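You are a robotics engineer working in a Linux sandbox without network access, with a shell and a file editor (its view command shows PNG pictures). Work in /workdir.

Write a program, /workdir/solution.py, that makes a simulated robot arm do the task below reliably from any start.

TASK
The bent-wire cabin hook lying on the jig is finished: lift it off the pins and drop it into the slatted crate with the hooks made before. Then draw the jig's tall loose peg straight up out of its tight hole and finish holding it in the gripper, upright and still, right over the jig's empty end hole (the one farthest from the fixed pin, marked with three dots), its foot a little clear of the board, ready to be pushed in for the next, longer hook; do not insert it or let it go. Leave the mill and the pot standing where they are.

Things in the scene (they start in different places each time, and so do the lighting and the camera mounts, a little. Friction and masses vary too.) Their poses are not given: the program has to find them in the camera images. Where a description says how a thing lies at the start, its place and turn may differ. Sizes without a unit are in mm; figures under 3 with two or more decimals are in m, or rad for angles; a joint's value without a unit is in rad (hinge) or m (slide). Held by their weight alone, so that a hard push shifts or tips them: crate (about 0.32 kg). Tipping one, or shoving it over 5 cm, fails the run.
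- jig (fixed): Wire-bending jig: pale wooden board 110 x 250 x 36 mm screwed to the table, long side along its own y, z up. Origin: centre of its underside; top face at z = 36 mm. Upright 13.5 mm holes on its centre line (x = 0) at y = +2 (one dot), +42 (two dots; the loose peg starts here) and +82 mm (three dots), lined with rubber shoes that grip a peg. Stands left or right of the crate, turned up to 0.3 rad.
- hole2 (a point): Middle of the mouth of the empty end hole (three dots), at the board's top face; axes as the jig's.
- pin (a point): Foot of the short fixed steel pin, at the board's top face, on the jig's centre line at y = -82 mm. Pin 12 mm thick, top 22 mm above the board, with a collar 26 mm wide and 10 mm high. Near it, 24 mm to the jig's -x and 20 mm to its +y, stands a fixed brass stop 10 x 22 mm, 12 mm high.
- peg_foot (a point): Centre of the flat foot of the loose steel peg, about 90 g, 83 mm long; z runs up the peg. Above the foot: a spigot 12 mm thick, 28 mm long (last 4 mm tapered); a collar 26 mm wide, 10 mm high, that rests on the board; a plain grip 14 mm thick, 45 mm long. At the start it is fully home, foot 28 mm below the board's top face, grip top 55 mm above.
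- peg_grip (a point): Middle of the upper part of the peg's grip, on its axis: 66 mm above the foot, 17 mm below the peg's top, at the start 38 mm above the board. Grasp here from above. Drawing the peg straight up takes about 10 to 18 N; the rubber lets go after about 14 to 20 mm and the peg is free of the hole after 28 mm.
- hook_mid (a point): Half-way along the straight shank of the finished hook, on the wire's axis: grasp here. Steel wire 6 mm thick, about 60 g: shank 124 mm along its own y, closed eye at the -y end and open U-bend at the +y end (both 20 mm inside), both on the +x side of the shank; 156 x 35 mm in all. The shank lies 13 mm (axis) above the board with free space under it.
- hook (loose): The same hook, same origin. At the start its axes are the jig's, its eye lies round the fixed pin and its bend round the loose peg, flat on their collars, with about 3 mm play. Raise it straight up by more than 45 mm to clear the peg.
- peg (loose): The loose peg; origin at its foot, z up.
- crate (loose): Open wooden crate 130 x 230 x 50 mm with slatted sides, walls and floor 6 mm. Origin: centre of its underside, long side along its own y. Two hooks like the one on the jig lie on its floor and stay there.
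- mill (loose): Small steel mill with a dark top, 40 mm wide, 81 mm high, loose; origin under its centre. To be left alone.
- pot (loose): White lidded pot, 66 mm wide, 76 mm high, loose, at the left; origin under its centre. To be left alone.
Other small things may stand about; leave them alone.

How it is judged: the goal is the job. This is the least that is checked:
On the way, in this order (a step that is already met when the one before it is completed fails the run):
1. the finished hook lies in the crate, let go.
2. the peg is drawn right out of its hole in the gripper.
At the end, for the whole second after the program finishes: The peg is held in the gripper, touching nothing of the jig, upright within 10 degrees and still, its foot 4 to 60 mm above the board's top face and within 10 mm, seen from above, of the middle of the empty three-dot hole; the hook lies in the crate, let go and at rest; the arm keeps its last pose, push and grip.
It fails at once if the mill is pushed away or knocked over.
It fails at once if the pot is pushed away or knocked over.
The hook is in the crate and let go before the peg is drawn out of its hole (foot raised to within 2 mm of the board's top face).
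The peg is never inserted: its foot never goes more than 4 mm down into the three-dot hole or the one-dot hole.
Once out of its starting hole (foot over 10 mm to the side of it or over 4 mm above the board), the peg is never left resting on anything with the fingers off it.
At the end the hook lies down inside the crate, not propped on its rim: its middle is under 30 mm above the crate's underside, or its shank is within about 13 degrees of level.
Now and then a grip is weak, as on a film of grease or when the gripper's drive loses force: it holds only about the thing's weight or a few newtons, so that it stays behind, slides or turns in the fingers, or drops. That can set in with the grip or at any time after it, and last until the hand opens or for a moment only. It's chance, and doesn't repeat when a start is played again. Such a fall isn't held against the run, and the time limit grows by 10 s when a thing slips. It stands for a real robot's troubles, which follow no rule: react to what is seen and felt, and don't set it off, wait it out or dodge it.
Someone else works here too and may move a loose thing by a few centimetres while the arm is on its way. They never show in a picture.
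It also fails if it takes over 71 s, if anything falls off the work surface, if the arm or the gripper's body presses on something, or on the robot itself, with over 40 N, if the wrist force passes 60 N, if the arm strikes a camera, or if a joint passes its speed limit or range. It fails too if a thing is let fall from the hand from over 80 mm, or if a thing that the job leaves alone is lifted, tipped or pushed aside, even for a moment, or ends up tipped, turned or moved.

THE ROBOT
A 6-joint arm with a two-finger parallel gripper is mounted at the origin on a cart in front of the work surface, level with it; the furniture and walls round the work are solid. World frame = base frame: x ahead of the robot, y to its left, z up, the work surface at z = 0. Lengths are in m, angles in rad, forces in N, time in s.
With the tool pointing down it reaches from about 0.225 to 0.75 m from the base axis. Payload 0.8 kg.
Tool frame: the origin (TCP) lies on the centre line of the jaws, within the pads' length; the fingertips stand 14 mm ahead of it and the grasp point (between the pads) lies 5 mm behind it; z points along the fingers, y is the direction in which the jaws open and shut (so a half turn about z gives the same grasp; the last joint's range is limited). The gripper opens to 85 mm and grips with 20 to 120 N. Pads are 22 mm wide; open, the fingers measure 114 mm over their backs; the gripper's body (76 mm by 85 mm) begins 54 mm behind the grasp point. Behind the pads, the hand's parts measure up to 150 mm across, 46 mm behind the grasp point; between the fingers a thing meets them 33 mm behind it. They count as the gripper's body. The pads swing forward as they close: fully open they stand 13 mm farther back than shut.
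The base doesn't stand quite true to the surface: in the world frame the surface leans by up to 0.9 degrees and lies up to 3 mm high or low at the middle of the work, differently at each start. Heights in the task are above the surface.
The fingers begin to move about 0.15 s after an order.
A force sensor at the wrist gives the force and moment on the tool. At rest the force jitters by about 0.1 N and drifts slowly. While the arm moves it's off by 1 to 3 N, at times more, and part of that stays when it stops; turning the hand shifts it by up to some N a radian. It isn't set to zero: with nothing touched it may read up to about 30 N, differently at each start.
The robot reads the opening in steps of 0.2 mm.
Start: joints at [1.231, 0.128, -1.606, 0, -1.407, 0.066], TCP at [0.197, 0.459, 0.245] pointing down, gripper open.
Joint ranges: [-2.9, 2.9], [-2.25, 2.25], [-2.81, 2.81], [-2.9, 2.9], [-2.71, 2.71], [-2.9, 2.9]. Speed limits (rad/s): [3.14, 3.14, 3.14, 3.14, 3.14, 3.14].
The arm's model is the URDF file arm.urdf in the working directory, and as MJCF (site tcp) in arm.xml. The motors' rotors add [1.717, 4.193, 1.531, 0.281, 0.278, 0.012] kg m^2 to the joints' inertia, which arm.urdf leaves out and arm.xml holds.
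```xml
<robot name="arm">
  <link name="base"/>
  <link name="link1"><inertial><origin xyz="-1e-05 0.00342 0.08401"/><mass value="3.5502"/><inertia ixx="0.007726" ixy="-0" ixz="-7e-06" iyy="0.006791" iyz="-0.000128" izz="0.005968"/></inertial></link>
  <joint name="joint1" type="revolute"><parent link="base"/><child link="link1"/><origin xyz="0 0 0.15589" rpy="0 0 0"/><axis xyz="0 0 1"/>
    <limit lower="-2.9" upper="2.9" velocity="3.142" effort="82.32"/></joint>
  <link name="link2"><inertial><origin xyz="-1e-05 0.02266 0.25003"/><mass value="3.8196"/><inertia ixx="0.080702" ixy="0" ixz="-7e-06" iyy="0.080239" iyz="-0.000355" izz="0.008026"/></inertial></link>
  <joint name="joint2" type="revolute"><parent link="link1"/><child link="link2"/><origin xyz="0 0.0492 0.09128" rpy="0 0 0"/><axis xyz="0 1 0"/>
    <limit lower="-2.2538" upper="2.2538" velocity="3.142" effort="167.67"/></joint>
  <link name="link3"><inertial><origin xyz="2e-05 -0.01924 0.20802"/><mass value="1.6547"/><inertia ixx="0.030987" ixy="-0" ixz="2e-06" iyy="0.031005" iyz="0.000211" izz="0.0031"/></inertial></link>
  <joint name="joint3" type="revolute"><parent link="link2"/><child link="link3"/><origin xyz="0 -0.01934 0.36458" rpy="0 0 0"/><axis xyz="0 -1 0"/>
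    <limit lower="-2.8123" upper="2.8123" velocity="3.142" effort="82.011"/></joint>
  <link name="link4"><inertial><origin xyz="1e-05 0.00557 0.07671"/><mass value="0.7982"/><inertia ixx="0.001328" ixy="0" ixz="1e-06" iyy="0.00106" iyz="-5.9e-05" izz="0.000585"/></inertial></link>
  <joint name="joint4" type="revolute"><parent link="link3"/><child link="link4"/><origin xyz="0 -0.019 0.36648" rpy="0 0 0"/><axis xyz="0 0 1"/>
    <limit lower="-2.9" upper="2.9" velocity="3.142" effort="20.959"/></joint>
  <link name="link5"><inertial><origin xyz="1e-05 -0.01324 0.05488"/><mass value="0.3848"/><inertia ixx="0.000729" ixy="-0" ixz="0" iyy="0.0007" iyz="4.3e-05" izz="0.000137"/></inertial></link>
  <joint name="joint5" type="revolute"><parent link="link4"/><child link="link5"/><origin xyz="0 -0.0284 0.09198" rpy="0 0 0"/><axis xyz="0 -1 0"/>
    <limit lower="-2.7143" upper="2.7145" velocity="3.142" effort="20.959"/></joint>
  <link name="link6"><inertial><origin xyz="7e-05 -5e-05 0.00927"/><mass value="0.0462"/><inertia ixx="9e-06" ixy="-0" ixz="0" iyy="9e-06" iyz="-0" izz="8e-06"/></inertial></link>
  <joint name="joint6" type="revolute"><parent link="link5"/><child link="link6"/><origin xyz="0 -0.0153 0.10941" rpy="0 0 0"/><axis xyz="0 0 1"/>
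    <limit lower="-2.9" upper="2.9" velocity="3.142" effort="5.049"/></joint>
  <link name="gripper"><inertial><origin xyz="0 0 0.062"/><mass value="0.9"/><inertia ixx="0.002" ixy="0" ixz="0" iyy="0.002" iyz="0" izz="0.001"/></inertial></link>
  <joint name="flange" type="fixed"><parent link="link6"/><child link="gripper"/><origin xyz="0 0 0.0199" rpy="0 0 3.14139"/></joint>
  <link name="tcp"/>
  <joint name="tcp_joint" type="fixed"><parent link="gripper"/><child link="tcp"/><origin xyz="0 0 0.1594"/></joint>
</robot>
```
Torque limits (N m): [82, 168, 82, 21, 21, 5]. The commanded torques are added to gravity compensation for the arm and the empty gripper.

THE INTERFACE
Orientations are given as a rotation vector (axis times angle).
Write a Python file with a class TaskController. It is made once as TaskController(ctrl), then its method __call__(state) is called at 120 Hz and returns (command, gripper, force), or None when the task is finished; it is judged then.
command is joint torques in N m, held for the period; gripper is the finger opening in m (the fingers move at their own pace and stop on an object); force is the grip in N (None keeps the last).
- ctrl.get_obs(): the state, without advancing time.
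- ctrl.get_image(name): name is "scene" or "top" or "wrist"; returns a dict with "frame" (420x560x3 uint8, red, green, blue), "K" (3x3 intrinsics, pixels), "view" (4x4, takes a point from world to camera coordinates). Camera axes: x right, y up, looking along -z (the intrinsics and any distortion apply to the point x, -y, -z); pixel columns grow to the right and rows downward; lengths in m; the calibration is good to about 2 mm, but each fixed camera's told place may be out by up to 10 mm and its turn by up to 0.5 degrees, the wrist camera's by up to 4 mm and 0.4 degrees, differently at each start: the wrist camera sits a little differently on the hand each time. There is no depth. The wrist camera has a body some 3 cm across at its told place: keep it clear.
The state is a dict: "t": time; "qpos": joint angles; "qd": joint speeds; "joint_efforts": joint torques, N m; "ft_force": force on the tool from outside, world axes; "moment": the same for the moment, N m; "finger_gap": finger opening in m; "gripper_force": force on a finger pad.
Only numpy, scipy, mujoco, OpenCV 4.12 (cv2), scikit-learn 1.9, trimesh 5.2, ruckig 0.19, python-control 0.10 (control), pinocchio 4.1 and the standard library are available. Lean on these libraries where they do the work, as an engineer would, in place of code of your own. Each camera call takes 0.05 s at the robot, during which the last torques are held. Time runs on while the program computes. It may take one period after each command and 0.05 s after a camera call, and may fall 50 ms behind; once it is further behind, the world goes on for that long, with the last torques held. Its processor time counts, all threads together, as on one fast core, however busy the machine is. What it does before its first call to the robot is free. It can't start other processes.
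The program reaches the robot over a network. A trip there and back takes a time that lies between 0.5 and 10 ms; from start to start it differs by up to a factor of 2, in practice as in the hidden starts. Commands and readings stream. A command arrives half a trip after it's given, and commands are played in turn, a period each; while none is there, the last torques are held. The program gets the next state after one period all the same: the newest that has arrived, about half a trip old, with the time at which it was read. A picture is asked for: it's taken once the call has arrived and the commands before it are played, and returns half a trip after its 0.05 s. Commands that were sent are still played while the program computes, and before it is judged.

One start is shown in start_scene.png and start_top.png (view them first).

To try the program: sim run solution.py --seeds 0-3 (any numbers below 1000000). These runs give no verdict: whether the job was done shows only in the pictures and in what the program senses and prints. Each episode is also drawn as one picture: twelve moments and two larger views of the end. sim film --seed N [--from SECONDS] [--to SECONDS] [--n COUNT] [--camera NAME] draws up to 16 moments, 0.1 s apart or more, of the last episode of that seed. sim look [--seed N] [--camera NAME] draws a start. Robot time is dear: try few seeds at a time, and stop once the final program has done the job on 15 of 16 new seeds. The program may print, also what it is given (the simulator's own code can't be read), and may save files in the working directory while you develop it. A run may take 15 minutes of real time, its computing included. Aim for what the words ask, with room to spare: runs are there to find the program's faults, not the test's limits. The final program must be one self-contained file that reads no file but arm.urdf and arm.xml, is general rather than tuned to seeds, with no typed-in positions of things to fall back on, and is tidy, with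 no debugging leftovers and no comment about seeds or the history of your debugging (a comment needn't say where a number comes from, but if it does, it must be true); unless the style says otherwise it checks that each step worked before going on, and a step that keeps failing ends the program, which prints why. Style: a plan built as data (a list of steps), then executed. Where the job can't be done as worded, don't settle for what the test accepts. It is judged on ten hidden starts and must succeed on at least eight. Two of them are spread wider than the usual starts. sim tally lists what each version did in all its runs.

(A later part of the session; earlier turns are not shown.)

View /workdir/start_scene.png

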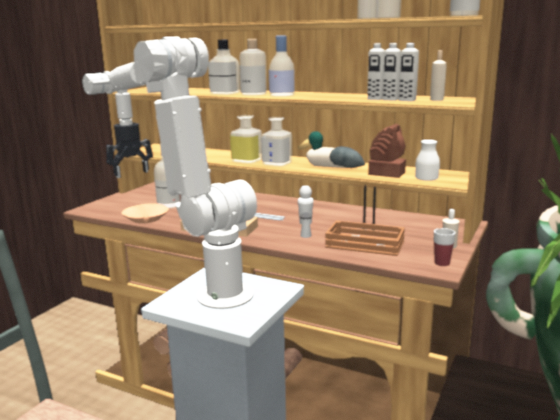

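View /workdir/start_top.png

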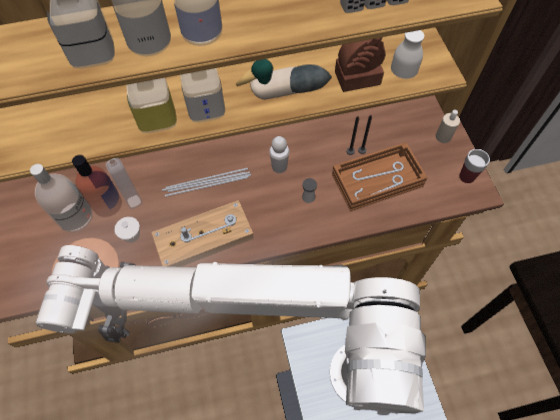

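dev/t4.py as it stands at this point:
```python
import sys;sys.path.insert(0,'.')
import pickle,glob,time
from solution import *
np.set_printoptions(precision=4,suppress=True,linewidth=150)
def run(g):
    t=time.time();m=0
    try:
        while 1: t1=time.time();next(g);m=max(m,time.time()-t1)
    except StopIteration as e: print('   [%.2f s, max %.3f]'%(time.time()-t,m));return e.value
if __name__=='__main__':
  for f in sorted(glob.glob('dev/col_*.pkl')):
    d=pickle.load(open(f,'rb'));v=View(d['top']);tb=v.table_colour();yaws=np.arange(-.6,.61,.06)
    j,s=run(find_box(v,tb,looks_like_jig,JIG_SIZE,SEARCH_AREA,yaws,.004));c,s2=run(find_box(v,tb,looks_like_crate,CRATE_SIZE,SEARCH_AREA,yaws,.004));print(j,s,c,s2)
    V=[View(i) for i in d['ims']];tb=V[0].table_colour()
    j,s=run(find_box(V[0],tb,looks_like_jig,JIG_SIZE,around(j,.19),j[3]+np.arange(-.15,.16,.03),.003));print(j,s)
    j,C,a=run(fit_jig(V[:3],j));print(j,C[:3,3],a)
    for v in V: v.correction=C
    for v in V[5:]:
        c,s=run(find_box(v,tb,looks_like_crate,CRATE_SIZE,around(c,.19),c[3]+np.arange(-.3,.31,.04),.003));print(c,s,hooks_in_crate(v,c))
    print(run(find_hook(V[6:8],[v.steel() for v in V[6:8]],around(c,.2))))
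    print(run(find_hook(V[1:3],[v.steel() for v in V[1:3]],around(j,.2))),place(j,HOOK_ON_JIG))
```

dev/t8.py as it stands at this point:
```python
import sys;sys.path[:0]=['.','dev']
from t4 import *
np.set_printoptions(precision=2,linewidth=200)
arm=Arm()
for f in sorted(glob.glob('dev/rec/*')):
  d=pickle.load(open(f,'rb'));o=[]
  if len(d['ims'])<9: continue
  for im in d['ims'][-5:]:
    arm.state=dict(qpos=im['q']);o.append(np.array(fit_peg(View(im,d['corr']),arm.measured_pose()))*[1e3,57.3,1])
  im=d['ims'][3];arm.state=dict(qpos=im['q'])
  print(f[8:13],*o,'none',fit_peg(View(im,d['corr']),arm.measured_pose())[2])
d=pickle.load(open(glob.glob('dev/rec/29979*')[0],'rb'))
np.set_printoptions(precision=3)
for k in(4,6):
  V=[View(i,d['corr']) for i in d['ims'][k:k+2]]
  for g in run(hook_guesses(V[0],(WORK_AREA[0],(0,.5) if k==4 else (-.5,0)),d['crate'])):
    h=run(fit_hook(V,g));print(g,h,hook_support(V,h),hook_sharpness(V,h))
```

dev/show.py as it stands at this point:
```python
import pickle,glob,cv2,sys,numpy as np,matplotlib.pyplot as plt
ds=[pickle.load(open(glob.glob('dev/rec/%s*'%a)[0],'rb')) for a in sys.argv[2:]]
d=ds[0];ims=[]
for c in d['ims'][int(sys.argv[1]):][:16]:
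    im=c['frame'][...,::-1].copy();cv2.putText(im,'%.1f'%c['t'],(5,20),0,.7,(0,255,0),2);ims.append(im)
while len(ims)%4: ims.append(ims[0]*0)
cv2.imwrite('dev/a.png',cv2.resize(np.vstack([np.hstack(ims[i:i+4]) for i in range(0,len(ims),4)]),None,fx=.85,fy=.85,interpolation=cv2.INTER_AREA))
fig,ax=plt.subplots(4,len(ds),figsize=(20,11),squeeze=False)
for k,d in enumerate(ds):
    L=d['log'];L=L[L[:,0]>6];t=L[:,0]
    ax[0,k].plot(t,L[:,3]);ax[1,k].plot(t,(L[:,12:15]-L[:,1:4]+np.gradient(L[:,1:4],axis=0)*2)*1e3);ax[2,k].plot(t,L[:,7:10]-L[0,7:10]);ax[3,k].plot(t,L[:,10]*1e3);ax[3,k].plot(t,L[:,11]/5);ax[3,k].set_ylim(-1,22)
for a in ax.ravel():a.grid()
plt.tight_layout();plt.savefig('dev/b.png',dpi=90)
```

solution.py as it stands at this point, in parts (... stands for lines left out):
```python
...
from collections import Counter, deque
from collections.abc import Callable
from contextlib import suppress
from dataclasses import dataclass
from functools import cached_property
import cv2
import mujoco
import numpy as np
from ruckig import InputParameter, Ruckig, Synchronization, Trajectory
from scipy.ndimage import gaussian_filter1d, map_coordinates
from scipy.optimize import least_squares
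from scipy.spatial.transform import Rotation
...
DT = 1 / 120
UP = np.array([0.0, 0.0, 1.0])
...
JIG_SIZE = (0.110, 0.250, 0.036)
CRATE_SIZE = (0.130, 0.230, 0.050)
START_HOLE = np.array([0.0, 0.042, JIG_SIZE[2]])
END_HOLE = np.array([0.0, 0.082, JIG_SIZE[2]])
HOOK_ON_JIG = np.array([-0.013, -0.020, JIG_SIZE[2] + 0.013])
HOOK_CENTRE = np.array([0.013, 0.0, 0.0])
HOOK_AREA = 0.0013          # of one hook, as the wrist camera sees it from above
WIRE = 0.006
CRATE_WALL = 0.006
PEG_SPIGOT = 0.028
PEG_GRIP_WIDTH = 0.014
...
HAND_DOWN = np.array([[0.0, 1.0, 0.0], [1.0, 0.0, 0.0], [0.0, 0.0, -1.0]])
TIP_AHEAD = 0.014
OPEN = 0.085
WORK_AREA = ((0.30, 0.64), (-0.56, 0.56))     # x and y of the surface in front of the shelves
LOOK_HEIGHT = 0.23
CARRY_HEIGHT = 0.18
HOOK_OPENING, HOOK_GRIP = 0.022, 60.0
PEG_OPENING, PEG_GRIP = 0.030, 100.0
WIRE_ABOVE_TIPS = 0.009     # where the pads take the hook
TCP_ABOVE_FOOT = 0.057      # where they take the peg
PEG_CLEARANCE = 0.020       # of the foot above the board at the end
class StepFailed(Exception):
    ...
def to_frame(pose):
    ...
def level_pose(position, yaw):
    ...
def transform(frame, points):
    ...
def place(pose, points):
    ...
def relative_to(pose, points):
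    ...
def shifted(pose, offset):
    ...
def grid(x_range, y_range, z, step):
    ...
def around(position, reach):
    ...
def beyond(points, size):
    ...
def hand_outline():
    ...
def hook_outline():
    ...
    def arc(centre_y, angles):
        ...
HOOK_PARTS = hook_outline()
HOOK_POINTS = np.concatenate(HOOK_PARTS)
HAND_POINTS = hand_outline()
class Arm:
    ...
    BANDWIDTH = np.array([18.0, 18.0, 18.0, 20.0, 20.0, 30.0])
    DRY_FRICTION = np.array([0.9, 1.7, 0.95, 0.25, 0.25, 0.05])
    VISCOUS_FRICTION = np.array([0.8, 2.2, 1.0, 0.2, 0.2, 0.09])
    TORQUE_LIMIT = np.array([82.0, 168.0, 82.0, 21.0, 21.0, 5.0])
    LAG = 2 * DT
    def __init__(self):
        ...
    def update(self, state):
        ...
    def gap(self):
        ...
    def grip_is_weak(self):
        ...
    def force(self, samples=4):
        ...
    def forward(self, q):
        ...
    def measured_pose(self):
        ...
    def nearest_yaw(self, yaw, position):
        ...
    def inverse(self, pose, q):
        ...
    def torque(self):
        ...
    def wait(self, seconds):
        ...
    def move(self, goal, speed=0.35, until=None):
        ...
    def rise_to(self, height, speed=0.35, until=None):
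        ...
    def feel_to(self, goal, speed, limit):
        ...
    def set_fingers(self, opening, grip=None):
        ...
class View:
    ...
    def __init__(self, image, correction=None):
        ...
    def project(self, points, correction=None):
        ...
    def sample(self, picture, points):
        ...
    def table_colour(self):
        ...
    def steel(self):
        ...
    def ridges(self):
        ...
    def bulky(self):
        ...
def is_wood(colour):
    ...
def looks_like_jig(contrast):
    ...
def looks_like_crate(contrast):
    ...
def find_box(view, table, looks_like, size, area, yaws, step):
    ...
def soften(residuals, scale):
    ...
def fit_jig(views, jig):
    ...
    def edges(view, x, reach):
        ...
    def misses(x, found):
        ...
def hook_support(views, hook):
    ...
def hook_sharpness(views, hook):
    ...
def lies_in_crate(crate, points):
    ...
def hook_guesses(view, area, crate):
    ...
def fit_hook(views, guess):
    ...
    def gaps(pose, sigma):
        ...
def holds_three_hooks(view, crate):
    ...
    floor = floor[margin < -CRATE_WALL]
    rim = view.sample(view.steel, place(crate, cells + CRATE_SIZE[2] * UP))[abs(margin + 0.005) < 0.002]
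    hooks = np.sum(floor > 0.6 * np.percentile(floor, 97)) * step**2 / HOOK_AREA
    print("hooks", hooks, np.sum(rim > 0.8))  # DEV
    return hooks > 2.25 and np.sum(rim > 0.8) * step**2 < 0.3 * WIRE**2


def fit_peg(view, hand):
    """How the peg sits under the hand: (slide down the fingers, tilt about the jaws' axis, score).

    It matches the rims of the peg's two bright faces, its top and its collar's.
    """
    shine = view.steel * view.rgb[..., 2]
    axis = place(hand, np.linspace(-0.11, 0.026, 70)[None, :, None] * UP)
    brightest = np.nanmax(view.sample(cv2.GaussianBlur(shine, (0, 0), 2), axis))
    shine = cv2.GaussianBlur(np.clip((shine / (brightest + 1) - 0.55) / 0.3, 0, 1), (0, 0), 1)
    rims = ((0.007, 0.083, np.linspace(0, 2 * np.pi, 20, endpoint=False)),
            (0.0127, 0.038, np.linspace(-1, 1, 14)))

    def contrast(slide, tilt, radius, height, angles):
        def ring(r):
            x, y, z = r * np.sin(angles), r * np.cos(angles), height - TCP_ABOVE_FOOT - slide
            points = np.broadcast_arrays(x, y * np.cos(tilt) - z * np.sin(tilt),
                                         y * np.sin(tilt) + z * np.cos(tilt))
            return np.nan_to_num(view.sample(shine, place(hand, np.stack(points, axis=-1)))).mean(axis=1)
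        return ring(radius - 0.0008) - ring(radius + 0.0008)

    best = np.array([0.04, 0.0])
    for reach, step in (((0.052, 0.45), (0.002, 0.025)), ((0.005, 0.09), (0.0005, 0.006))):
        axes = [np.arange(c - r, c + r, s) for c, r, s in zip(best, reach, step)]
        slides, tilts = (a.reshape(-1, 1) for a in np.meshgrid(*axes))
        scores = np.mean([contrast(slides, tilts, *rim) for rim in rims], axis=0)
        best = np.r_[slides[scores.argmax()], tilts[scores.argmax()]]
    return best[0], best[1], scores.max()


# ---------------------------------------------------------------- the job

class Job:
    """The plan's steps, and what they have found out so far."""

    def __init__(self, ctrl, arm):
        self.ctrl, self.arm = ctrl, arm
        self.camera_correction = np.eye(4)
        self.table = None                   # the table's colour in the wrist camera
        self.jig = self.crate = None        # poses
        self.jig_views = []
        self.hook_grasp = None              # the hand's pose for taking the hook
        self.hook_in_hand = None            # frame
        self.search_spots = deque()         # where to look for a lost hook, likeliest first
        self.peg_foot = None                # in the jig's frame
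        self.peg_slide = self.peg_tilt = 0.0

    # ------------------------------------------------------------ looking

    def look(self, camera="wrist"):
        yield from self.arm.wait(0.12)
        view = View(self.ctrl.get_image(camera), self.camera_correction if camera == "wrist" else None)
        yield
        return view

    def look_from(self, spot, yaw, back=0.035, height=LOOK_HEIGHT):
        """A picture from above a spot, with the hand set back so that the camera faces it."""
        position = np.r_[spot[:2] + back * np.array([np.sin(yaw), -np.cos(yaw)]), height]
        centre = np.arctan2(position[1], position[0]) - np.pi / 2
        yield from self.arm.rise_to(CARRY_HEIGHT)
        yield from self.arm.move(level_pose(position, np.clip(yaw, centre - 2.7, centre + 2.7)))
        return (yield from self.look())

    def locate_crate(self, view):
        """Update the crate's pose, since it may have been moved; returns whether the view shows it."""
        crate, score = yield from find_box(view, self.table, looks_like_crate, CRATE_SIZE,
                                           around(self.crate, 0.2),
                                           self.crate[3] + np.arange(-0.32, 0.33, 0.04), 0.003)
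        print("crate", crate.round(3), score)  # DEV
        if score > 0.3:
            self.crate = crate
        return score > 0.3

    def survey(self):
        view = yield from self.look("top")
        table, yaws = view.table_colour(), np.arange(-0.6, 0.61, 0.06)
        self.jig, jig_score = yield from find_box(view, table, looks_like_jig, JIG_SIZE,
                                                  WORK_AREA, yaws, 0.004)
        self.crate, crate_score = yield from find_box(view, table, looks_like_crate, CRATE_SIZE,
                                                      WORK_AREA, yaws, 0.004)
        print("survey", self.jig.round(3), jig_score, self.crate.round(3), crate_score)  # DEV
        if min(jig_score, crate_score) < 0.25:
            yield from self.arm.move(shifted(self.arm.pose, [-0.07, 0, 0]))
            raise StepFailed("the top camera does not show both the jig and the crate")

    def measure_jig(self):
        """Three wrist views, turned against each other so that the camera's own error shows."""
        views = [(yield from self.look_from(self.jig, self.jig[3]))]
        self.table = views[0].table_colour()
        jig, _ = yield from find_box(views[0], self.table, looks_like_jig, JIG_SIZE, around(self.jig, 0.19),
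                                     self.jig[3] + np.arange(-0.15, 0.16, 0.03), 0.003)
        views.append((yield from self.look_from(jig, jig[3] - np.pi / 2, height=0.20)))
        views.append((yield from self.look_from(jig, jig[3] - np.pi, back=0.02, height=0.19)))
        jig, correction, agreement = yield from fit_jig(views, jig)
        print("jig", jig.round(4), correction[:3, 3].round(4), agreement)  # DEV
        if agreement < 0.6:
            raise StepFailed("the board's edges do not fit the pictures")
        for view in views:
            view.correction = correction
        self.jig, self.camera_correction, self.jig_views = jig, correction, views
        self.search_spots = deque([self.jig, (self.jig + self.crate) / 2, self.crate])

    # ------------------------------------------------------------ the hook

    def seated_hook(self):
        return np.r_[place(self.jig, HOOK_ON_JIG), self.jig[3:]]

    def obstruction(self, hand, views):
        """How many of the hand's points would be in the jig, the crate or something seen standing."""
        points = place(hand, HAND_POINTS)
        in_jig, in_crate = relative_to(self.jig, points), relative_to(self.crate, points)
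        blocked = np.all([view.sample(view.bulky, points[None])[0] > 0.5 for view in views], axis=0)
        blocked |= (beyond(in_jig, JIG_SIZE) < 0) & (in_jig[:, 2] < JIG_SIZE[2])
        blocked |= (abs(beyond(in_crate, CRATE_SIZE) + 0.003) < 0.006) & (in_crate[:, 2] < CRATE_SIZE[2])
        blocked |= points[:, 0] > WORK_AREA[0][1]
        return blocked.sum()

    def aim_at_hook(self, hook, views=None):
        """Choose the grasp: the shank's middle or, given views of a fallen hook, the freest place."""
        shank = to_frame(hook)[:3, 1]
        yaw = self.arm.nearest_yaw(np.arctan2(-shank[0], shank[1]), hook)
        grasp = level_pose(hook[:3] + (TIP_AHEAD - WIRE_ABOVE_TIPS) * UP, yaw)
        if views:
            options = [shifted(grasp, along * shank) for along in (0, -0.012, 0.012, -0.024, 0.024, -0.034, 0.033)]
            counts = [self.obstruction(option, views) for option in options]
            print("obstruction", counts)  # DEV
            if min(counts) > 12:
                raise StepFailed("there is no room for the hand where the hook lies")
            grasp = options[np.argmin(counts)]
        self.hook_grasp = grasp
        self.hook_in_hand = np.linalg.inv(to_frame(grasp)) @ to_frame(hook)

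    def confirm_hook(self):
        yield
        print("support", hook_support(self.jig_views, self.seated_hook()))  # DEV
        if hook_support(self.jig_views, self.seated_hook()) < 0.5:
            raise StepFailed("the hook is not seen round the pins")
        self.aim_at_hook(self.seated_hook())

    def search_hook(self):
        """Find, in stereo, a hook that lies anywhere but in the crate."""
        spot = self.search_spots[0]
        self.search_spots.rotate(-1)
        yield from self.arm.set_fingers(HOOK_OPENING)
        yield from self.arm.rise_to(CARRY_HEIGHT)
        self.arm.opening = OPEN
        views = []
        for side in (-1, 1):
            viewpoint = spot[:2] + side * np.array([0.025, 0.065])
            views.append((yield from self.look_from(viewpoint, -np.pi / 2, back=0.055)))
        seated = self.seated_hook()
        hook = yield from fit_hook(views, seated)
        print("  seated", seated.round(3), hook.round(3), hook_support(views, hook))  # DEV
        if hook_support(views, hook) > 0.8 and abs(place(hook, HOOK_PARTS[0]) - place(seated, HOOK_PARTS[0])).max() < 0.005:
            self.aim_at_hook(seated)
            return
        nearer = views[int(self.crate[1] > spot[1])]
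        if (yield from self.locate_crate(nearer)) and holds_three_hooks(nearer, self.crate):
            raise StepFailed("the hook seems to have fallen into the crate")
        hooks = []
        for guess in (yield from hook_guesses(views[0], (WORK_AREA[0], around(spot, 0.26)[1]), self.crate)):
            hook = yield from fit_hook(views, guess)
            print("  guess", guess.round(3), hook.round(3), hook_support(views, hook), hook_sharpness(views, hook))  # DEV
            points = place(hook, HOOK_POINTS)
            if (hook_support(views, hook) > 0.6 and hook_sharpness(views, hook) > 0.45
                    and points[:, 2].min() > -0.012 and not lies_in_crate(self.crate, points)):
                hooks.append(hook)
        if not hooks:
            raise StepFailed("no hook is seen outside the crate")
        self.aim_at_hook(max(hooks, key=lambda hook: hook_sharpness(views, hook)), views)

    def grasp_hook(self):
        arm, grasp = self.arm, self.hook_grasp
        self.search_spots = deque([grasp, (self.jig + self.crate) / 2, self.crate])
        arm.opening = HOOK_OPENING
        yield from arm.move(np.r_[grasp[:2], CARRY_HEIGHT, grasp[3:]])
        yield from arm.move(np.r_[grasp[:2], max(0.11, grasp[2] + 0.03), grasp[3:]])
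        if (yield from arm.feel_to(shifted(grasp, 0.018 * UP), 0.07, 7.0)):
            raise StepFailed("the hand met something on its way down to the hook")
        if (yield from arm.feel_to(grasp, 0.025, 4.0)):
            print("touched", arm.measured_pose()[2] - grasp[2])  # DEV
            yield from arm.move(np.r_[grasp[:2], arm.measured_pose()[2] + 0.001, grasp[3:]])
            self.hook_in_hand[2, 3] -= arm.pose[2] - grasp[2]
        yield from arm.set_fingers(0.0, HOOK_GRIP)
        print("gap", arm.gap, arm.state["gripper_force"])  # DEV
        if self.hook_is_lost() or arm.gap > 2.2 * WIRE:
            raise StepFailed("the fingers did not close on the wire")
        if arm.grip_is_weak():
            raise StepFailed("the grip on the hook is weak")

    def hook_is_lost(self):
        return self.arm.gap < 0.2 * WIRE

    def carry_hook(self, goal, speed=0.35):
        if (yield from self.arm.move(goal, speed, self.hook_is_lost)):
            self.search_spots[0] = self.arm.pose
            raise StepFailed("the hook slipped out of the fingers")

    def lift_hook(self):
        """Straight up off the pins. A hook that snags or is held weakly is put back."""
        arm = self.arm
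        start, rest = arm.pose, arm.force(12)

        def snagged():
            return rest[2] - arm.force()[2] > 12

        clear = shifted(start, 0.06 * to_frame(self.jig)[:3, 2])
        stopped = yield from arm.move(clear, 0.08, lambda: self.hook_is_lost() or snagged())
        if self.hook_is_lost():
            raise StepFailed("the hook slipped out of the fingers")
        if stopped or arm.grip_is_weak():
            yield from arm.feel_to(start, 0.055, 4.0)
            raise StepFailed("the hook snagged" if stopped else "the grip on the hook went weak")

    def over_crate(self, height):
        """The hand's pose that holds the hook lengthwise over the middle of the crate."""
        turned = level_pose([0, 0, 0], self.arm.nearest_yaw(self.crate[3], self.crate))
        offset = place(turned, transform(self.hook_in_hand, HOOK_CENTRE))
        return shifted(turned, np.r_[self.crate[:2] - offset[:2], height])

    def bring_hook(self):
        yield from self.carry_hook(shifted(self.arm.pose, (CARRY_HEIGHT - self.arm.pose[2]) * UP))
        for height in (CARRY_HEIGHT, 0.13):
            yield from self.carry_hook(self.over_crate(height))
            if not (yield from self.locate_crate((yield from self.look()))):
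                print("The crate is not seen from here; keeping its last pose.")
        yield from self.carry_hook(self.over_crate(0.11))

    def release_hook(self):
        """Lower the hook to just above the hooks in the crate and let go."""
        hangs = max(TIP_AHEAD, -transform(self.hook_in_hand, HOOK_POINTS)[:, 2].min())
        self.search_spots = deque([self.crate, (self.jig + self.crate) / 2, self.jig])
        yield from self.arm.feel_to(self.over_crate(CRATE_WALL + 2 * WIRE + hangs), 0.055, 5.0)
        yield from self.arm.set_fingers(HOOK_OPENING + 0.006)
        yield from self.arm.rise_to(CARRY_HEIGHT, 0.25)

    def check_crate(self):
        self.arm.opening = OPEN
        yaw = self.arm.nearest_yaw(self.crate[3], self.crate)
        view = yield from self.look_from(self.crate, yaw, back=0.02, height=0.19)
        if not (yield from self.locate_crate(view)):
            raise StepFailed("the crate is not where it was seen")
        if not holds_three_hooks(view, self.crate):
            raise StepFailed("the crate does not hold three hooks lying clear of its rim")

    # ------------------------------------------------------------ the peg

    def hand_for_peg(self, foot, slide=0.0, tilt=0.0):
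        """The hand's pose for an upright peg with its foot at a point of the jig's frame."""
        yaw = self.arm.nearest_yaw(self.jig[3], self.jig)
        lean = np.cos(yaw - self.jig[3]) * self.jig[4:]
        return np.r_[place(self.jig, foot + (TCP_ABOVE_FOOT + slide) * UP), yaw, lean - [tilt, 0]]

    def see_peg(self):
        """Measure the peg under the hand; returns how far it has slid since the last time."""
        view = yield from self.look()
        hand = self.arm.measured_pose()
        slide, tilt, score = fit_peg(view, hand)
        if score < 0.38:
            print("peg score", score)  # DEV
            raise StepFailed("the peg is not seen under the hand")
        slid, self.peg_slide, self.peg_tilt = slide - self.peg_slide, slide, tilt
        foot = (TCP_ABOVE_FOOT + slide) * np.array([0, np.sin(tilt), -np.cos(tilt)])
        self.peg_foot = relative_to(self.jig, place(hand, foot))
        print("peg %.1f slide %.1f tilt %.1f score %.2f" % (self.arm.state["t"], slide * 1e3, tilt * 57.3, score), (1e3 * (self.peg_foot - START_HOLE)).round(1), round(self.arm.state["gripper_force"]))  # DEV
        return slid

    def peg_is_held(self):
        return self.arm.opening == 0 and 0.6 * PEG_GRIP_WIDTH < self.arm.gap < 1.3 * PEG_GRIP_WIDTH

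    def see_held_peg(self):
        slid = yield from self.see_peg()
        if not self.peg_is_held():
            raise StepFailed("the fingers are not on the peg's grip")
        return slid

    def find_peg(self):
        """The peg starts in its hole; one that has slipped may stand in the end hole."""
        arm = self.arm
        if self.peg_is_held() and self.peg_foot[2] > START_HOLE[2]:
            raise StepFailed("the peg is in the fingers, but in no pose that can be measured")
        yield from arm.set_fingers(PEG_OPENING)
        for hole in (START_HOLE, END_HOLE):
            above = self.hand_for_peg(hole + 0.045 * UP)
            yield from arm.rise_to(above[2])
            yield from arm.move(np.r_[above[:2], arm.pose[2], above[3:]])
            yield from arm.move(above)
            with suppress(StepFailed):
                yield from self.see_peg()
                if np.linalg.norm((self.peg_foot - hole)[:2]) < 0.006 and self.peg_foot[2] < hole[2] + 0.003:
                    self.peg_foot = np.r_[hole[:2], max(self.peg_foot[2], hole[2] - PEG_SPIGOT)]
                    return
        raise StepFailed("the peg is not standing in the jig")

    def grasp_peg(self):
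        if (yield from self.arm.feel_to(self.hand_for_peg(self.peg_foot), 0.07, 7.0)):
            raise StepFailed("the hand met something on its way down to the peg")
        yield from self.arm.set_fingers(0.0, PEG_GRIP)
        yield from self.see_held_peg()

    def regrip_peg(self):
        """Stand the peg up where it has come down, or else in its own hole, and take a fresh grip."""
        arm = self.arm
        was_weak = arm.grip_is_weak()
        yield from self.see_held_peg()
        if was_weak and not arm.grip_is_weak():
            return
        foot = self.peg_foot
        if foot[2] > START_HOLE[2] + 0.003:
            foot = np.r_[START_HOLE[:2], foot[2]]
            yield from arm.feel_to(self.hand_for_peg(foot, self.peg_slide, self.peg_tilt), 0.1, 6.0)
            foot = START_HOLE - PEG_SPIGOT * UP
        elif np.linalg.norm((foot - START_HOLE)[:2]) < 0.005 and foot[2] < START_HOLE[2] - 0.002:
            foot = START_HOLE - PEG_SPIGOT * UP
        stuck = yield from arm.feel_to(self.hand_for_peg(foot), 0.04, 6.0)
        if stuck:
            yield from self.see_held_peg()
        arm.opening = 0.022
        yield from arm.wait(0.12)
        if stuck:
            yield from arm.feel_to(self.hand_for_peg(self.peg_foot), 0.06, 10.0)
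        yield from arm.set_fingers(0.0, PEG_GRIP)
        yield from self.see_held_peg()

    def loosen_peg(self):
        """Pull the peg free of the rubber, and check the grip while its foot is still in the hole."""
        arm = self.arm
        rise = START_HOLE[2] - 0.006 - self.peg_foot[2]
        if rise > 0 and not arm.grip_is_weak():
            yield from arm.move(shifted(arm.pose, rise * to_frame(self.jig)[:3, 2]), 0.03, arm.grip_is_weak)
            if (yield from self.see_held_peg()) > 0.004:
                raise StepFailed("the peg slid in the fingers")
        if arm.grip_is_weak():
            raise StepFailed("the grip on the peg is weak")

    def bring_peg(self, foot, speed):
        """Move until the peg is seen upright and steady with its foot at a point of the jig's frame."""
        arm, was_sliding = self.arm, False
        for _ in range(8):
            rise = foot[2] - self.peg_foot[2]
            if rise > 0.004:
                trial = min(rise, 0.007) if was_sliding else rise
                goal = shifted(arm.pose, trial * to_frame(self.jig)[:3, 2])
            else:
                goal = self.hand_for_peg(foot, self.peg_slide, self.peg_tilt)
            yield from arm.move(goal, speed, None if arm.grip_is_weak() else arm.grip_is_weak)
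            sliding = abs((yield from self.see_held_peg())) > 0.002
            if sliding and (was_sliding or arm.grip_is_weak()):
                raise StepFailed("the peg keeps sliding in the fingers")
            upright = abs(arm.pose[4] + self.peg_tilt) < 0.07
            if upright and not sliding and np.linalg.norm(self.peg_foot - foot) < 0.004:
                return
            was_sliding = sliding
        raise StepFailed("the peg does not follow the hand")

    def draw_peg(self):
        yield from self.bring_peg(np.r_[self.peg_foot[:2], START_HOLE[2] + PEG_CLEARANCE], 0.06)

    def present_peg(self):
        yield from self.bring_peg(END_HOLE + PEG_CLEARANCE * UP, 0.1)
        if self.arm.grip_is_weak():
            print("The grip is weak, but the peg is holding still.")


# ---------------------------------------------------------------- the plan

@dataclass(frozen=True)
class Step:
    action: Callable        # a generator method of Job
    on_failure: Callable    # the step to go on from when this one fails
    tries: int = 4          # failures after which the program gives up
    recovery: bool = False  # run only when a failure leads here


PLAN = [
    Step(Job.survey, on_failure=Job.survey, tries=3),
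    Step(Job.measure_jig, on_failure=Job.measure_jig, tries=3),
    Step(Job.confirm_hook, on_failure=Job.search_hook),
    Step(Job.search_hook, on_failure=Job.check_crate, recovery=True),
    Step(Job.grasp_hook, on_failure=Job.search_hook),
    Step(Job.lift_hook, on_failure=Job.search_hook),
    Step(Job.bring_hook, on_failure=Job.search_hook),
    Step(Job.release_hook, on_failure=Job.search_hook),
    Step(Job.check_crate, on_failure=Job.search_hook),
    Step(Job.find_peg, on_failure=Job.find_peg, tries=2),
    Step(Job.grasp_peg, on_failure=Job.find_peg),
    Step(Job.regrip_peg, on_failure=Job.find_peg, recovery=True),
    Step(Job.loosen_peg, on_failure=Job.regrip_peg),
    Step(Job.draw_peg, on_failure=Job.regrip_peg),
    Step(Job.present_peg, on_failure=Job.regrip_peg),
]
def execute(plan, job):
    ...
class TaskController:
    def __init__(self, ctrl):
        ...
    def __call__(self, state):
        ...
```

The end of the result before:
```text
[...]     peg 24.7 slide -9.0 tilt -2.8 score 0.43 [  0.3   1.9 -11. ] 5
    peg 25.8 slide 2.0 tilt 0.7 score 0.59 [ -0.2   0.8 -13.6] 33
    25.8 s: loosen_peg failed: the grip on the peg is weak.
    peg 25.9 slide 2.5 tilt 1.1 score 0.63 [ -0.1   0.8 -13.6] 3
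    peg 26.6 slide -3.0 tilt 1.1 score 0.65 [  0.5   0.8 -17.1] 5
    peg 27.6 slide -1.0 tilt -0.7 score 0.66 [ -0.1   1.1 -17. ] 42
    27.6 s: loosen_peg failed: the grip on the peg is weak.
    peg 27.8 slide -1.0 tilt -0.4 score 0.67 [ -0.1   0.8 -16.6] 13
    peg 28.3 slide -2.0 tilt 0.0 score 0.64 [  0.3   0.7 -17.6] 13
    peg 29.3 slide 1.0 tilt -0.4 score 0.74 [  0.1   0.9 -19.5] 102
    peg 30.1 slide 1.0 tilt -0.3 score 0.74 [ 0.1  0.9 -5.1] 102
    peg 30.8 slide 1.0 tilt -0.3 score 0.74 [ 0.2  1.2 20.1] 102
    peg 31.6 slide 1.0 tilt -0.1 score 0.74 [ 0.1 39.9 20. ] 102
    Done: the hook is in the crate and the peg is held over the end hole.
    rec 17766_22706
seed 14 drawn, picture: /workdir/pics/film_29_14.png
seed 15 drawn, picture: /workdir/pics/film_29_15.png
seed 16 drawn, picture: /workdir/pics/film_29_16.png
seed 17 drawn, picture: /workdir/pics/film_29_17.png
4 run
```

```bash
cd /workdir; python - <<'E'
import pickle,glob,cv2,numpy as np
R=[]
for tag,ks in(('57796',range(-4,0)),('78995',range(-7,0)),('17766',range(8,18))):
    d=pickle.load(open(glob.glob('dev/rec/%s*'%tag)[0],'rb'));T=[]
    for k in ks:
        im=cv2.resize(d['ims'][k]['frame'][140:380,215:365,::-1],None,fx=1.4,fy=1.4);cv2.putText(im,'%.1f'%d['ims'][k]['t'],(5,20),0,.7,(0,255,0),2);T.append(im)
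    while len(T)<10:T.append(T[0]*0)
    R.append(np.hstack(T))
cv2.imwrite('dev/c.png',np.vstack(R))
import matplotlib.pyplot as plt
L=d['log'];L=L[L[:,0]>21];t=L[:,0];fig,ax=plt.subplots(3,figsize=(16,8));ax[0].plot(t,L[:,3]);ax[0].plot(t,L[:,14]);ax[1].plot(t,L[:,7:10]-L[0,7:10]);ax[2].plot(t,L[:,10]*1e3);ax[2].plot(t,L[:,11]/5);plt.savefig('dev/b.png')
E
sim film --seed 15 --from 23.8 --to 25 --n 8 --camera top
```

View /workdir/dev/c.png

View /workdir/dev/b.png

```text
picture: /workdir/pics/part_0_15.png
```

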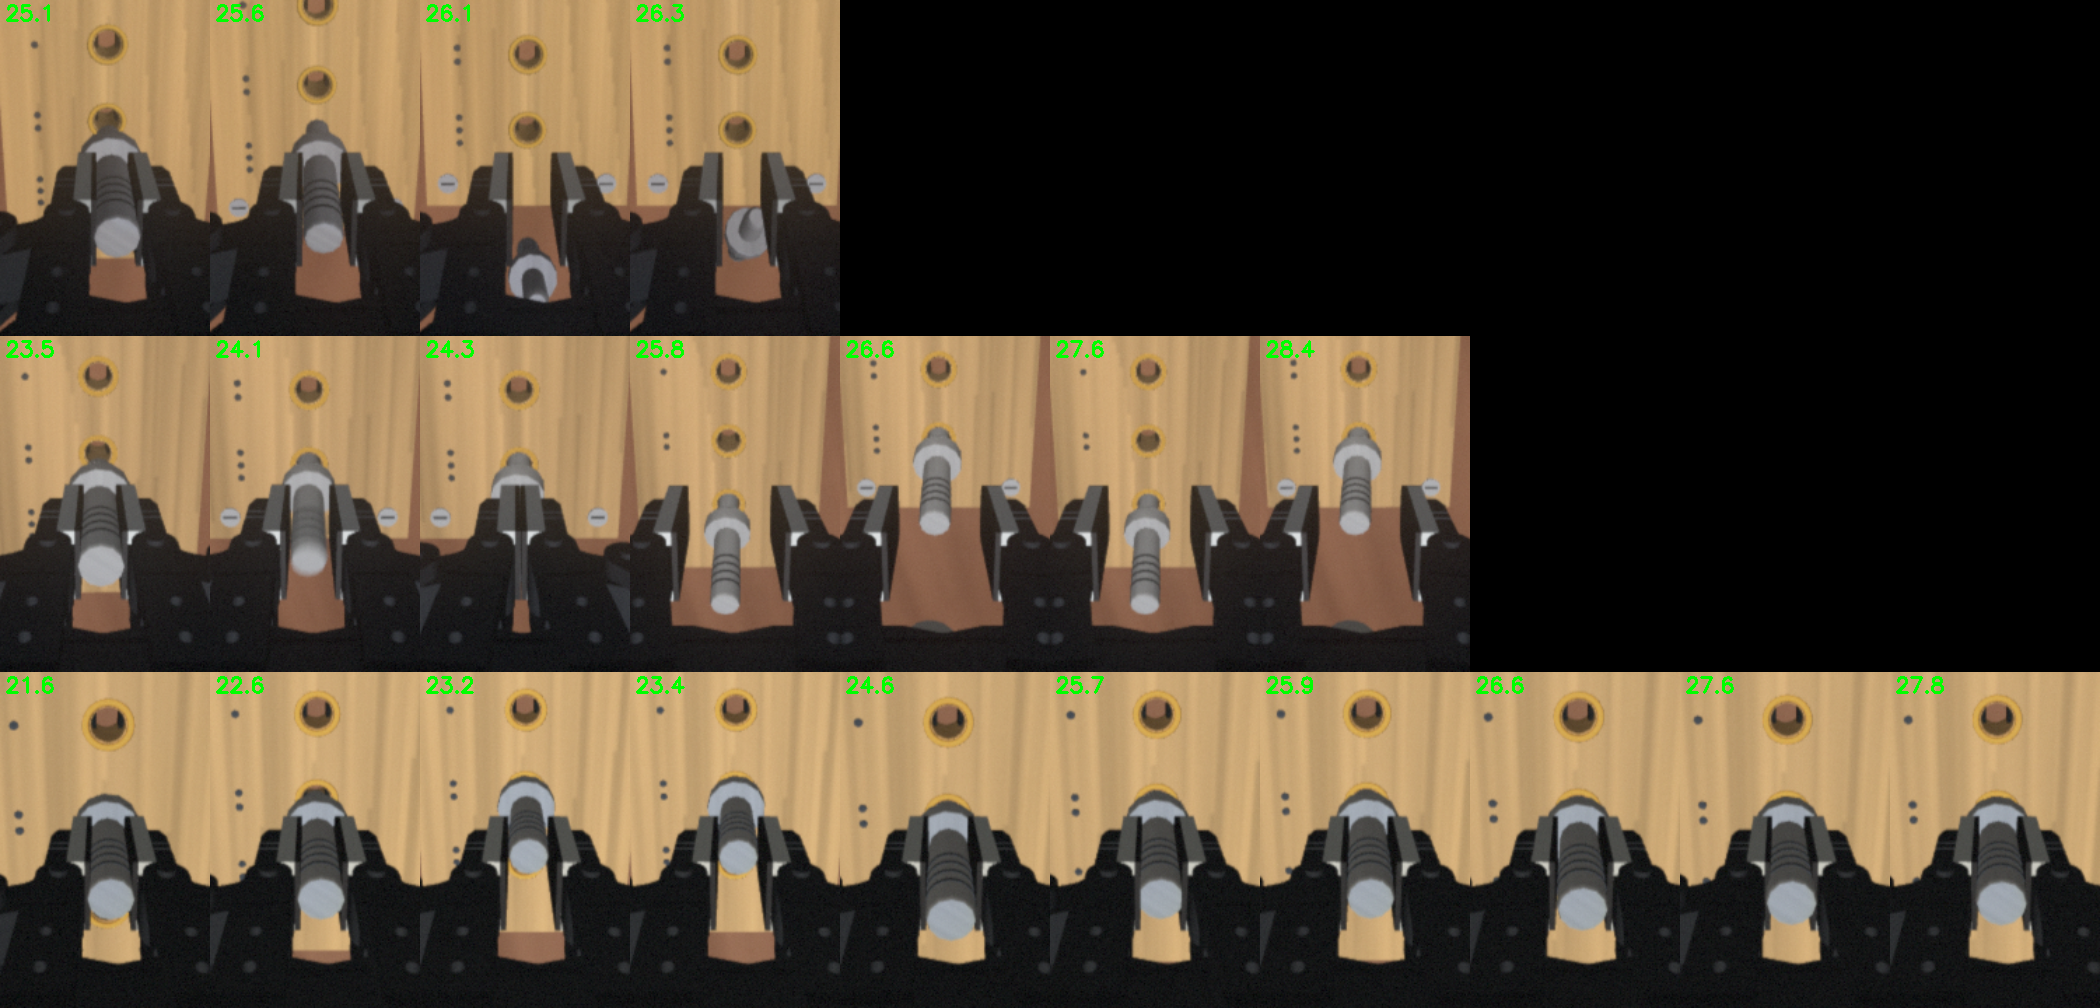

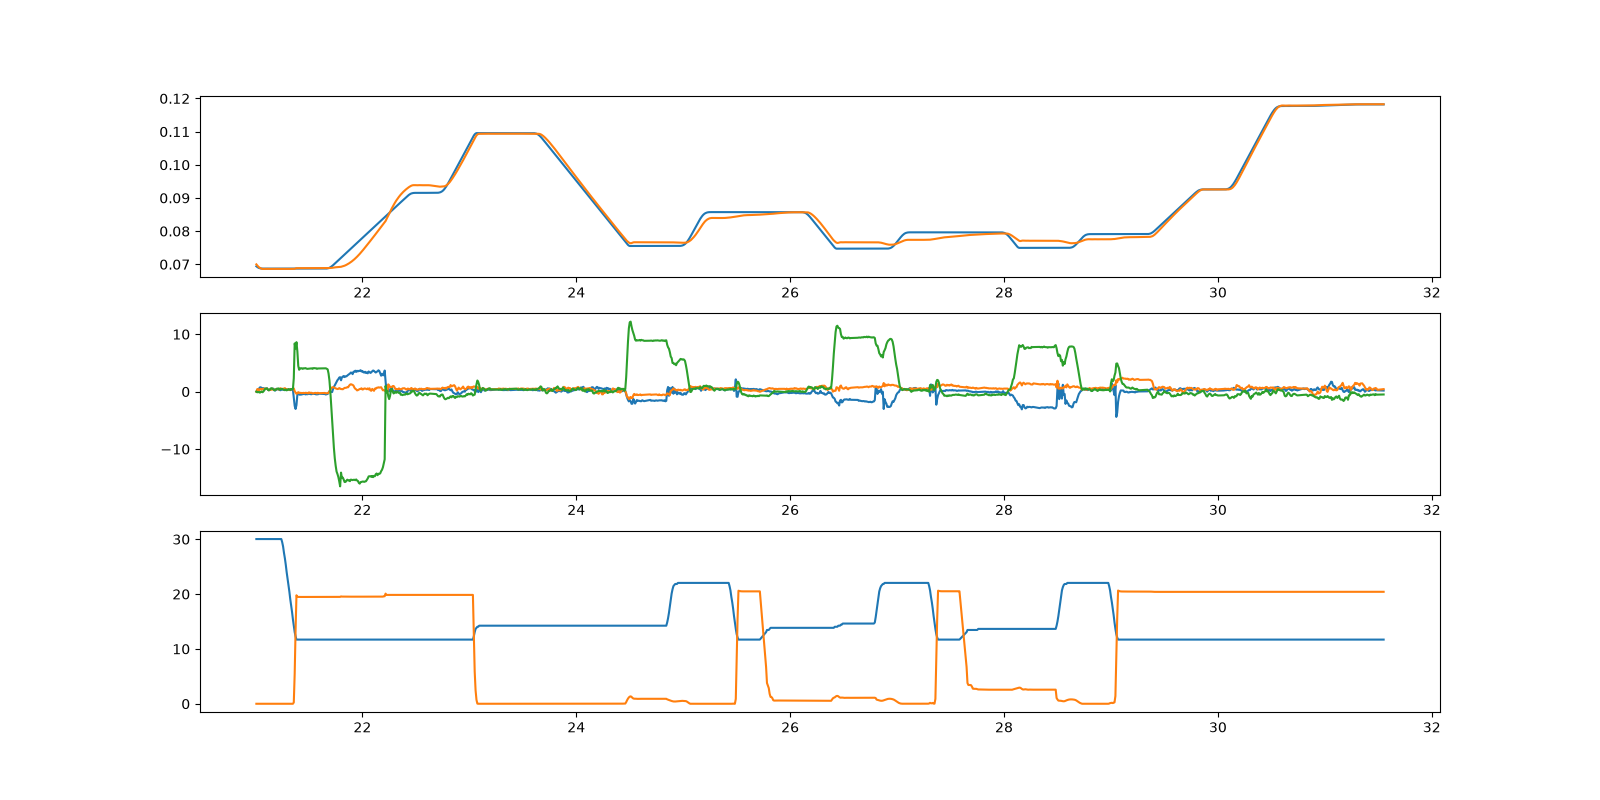

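```bash
cd /workdir; cat > dev/e5.py <<'E'
exec(open('dev/ed.py').read())
between('def fit_peg','# ---------------------------------------------------------------- the job','''def peg_points(seat, points):
    """Points (x, y, z) of the peg, in the hand's frame.

    The seat is how the peg sits: (slide down the fingers, tilt about the jaws' axis, shift across the pads).
    """
    slide, tilt, shift = seat
    x, y, z = points
    z = z - TCP_ABOVE_FOOT - slide
    return np.stack(np.broadcast_arrays(x, shift + y * np.cos(tilt) - z * np.sin(tilt),
                                        y * np.sin(tilt) + z * np.cos(tilt)), axis=-1)


def fit_peg(view, hand):
    """The peg's seat and a score up to 1, from the rims of its bright top and its collar's top."""
    shine = view.steel * view.rgb[..., 2]
    axis = place(hand, np.linspace(-0.11, 0.026, 70)[None, :, None] * UP)
    brightest = np.nanmax(view.sample(cv2.GaussianBlur(shine, (0, 0), 2), axis))
    shine = cv2.GaussianBlur(np.clip((shine / (brightest + 1) - 0.55) / 0.3, 0, 1), (0, 0), 1)
    rims = ((0.007, 0.083, np.linspace(0, 2 * np.pi, 20, endpoint=False)),
            (0.0127, 0.038, np.linspace(-1, 1, 14)))

    def ring(seats, radius, height, angles):
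        points = peg_points(seats, (radius * np.sin(angles), radius * np.cos(angles), height))
        return np.nan_to_num(view.sample(shine, place(hand, points))).mean(axis=1)

    def best_near(seat, reach, step):
        axes = [np.arange(c - r, c + r, s) for c, r, s in zip(seat, reach, step)]
        seats = np.reshape(np.meshgrid(*axes, seat[2]), (3, -1, 1))
        scores = np.mean([ring(seats, radius - 0.0008, *rest) - ring(seats, radius + 0.0008, *rest)
                          for radius, *rest in rims], axis=0)
        return seats[:, scores.argmax(), 0], scores.max()

    rough, _ = best_near((0.04, 0.0, 0.0), (0.052, 0.45), (0.002, 0.025))
    fits = [best_near(rough, (0.005, 0.09), (0.0005, 0.006))]
    # One view tells a shift from a slide only by size, so a shift has to fit clearly better.
    for step in (-0.003, 0.003):
        seat = fits[0][0]
        for _ in range(4):
            seat, score = best_near(seat + [-2 * step, 0, step], (0.005, 0.08), (0.0008, 0.012))
            fits.append((seat, score))
    return max(fits, key=lambda fit: fit[1] - (0.04 + 5 * abs(fit[0][2])) * (fit[0][2] != 0))


''')
rep("        self.peg_slide = self.peg_tilt = 0.0\n","        self.peg_seat = np.zeros(3)         # see peg_points\n")
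between("    def hand_for_peg","    def peg_is_held",'''    def hand_for_peg(self, foot, seat=(0.0, 0.0, 0.0)):
        """The hand's pose for an upright peg with its foot at a point of the jig's frame."""
        yaw = self.arm.nearest_yaw(self.jig[3], self.jig)
        roll, pitch = np.cos(yaw - self.jig[3]) * self.jig[4:]
        hand = np.r_[0.0, 0.0, 0.0, yaw, roll - seat[1], pitch]
        return shifted(hand, place(self.jig, foot) - place(hand, peg_points(seat, (0, 0, 0))))

    def see_peg(self):
        """Measure the peg under the hand; returns how far it has slid since the last time."""
        view = yield from self.look()
        hand = self.arm.measured_pose()
        seat, score = fit_peg(view, hand)
        if score < 0.38:
            print("peg score", score)  # DEV
            raise StepFailed("the peg is not seen under the hand")
        slid, self.peg_seat = seat[0] - self.peg_seat[0], seat
        self.peg_foot = relative_to(self.jig, place(hand, peg_points(seat, (0, 0, 0))))
        print("peg %.1f" % self.arm.state["t"], (seat * [1e3, 57.3, 1e3]).round(1), "%.2f" % score, (1e3 * (self.peg_foot - START_HOLE)).round(1), round(self.arm.state["gripper_force"]))  # DEV
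        return slid

''')
rep("self.peg_slide, self.peg_tilt)","self.peg_seat)",2)
rep("arm.pose[4] + self.peg_tilt","arm.pose[4] + self.peg_seat[1]")
between("        foot = self.peg_foot\n","        stuck = yield",'''        foot, on_rubber = self.peg_foot, START_HOLE - 0.014 * UP
        if foot[2] > START_HOLE[2] + 0.003:
            yield from arm.feel_to(self.hand_for_peg(np.r_[START_HOLE[:2], foot[2]], self.peg_seat), 0.06, 6.0)
            foot = on_rubber
        elif np.linalg.norm((foot - START_HOLE)[:2]) < 0.005 and foot[2] < START_HOLE[2] - 0.002:
            foot = np.r_[START_HOLE[:2], min(foot[2], on_rubber[2])]
''')
rep("END_HOLE + PEG_CLEARANCE * UP, 0.1)","END_HOLE + PEG_CLEARANCE * UP)")
rep("START_HOLE[2] + PEG_CLEARANCE], 0.06)","START_HOLE[2] + PEG_CLEARANCE])")
rep("def bring_peg(self, foot, speed)","def bring_peg(self, foot)")
rep("arm.move(goal, speed, None if","arm.move(goal, 0.06, None if")
rep("tries: int = 4 ","tries: int = 6 ")
rep("on_failure=Job.check_crate, recovery","on_failure=Job.check_crate, tries=4, recovery")
rep("Step(Job.check_crate, on_failure=Job.search_hook)","Step(Job.check_crate, on_failure=Job.search_hook, tries=4)")
save()
E
python dev/e5.py; cat > dev/t8.py <<'E'
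import sys;sys.path[:0]=['.','dev']
from t4 import *
np.set_printoptions(precision=1,linewidth=200)
arm=Arm()
for f in sorted(glob.glob('dev/rec/*')):
  d=pickle.load(open(f,'rb'));o=[]
  if len(d['ims'])<9: continue
  for im in d['ims'][-6:]+[d['ims'][3]]:
    arm.state=dict(qpos=im['q']);t=time.time();s,sc=fit_peg(View(im,d['corr']),arm.measured_pose());o.append('%s%.2f'%(s*[1e3,57.3,1e3],sc))
  print(f[8:13],*o,'%.2f'%(time.time()-t))
E
python dev/t8.py
```

```text
13657 [56.5 -0.3  0. ]0.54 [10.   1.9 -3. ]0.75 [10.8  1.9 -3. ]0.71 [10.8  1.9 -3. ]0.70 [10.8  1.9 -3. ]0.70 [10.8  1.9 -3. ]0.71 [82.5 -5.4  0. ]0.26 0.10
17766 [ 4.8  1.9 -3. ]0.72 [ 3.8  2.3 -3. ]0.71 [ 1.  -0.4  0. ]0.74 [ 1.  -0.1  0. ]0.74 [ 1.  -0.1  0. ]0.74 [ 1.  -0.1  0. ]0.74 [80.5 -4.6  0. ]0.28 0.09
20979 [-9.   8.5  0. ]0.23 [75.5 -0.3  0. ]0.61 [ 7.8  2.3 -3. ]0.74 [ 7.8  2.3 -3. ]0.75 [ 7.8  2.3 -3. ]0.75 [ 7.8  2.3 -3. ]0.75 [89.  -4.3  0. ]0.27 0.08
25017 [49.5 28.5  0. ]0.15 [76.  -0.3  0. ]0.59 [ 7.   2.3 -3. ]0.75 [ 7.8  2.3 -3. ]0.75 [ 7.8  2.3 -3. ]0.75 [ 7.3  2.3 -3. ]0.77 [77.5 -5.4  0. ]0.26 0.11
29729 [73.5 -6.8  0. ]0.17 [75.5 -0.7  0. ]0.55 [ 6.   1.9 -3. ]0.62 [10.5  3.9 -6. ]0.63 [ 6.   1.9 -3. ]0.62 [ 6.3  1.9 -3. ]0.61 [80.5 -5.7  0. ]0.27 0.11
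29979 [15.   3.6 -6. ]0.77 [15.   3.5 -6. ]0.76 [14.5 -2.5  0. ]0.77 [14.5 -2.5  0. ]0.77 [14.5 -2.5  0. ]0.77 [14.5 -2.5  0. ]0.77 [70.  -6.1  0. ]0.28 0.12
35766 [66.5 -7.9  0. ]0.14 [76.5 -0.3  0. ]0.60 [ 6.8  1.9 -3. ]0.71 [ 6.8  1.9 -3. ]0.71 [ 6.8  1.9 -3. ]0.71 [ 6.8  1.9 -3. ]0.71 [66.5 -5.7  0. ]0.25 0.11
42223 [ 6.8  2.3 -3. ]0.69 [ 6.8  2.3 -3. ]0.69 [ 6.3  1.9 -3. ]0.69 [ 6.   1.9 -3. ]0.69 [ 6.   1.9 -3. ]0.69 [ 6.3  1.9 -3. ]0.70 [75.5 -5.   0. ]0.27 0.11
46267 [57.5 -0.7  0. ]0.57 [ 4.5 -0.3  0. ]0.59 [10.   1.6 -3. ]0.62 [10.5  1.6 -3. ]0.62 [10.   1.6 -3. ]0.62 [13.   0.7  0. ]0.55 [67.  -6.1  0. ]0.28 0.09
51046 [16.  -5.7  0. ]0.12 [75.  -0.3  0. ]0.59 [ 7.   2.3 -3. ]0.77 [ 7.   2.3 -3. ]0.77 [ 7.   2.6 -3. ]0.77 [ 7.3  2.6 -3. ]0.76 [62.5 -6.4  0. ]0.27 0.11
52668 [-6.5 29.2  0. ]0.11 [75.  -0.3  0. ]0.60 [ 6.3  1.9 -3. ]0.74 [ 6.3  1.9 -3. ]0.74 [ 6.3  1.9 -3. ]0.74 [ 6.3  1.9 -3. ]0.74 [95.  -7.9  0. ]0.30 0.10
53156 [-5.5 16.7  0. ]0.10 [75.  -0.3  0. ]0.59 [ 6.8  2.3 -3. ]0.75 [ 6.8  2.3 -3. ]0.75 [ 6.8  2.3 -3. ]0.75 [ 6.8  2.3 -3. ]0.74 [79.  -4.3  0. ]0.27 0.14
57796 [1.5 0.  0. ]0.60 [1.5 0.  0. ]0.60 [1. 0. 0.]0.60 [ 19.6   6.9 -12. ]0.52 [-7.  24.5  0. ]0.20 [-4.  -8.3  0. ]0.22 [72.5 -4.6  0. ]0.28 0.13
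78199 [ 6.3  1.9 -3. ]0.74 [ 5.8  1.9 -3. ]0.75 [ 4.3  1.9 -3. ]0.72 [ 4.3  1.9 -3. ]0.72 [ 4.3  1.9 -3. ]0.72 [ 4.3  1.9 -3. ]0.72 [73.5 -5.   0. ]0.27 0.11
78995 [ 24.7   4.5 -12. ]0.49 [ 30. -15.   0.]0.27 [20.5  7.   0. ]0.17 [30.5  1.8  0. ]0.36 [20.5  7.4  0. ]0.15 [30.5  1.8  0. ]0.36 [81.5 -5.   0. ]0.19 0.11
95343 [-3.   2.1  0. ]0.11 [75.5 -0.3  0. ]0.60 [ 6.8  2.3 -3. ]0.66 [ 6.8  2.3 -3. ]0.65 [ 6.8  2.3 -3. ]0.65 [ 6.8  2.3 -3. ]0.65 [75.5 -5.4  0. ]0.27 0.13
96550 [-2.   9.7  0. ]0.12 [76.5 -0.7  0. ]0.57 [10.5  3.9 -6. ]0.72 [10.5  3.9 -6. ]0.71 [10.5  3.9 -6. ]0.72 [10.5  3.9 -6. ]0.72 [68.  -6.1  0. ]0.28 0.14
98383 [52.  27.8  0. ]0.15 [75.5 -0.3  0. ]0.59 [ 6.5  2.3 -3. ]0.73 [ 6.5  2.3 -3. ]0.74 [ 6.5  2.3 -3. ]0.74 [ 6.5  2.3 -3. ]0.74 [73.5 -6.1  0. ]0.26 0.14
```

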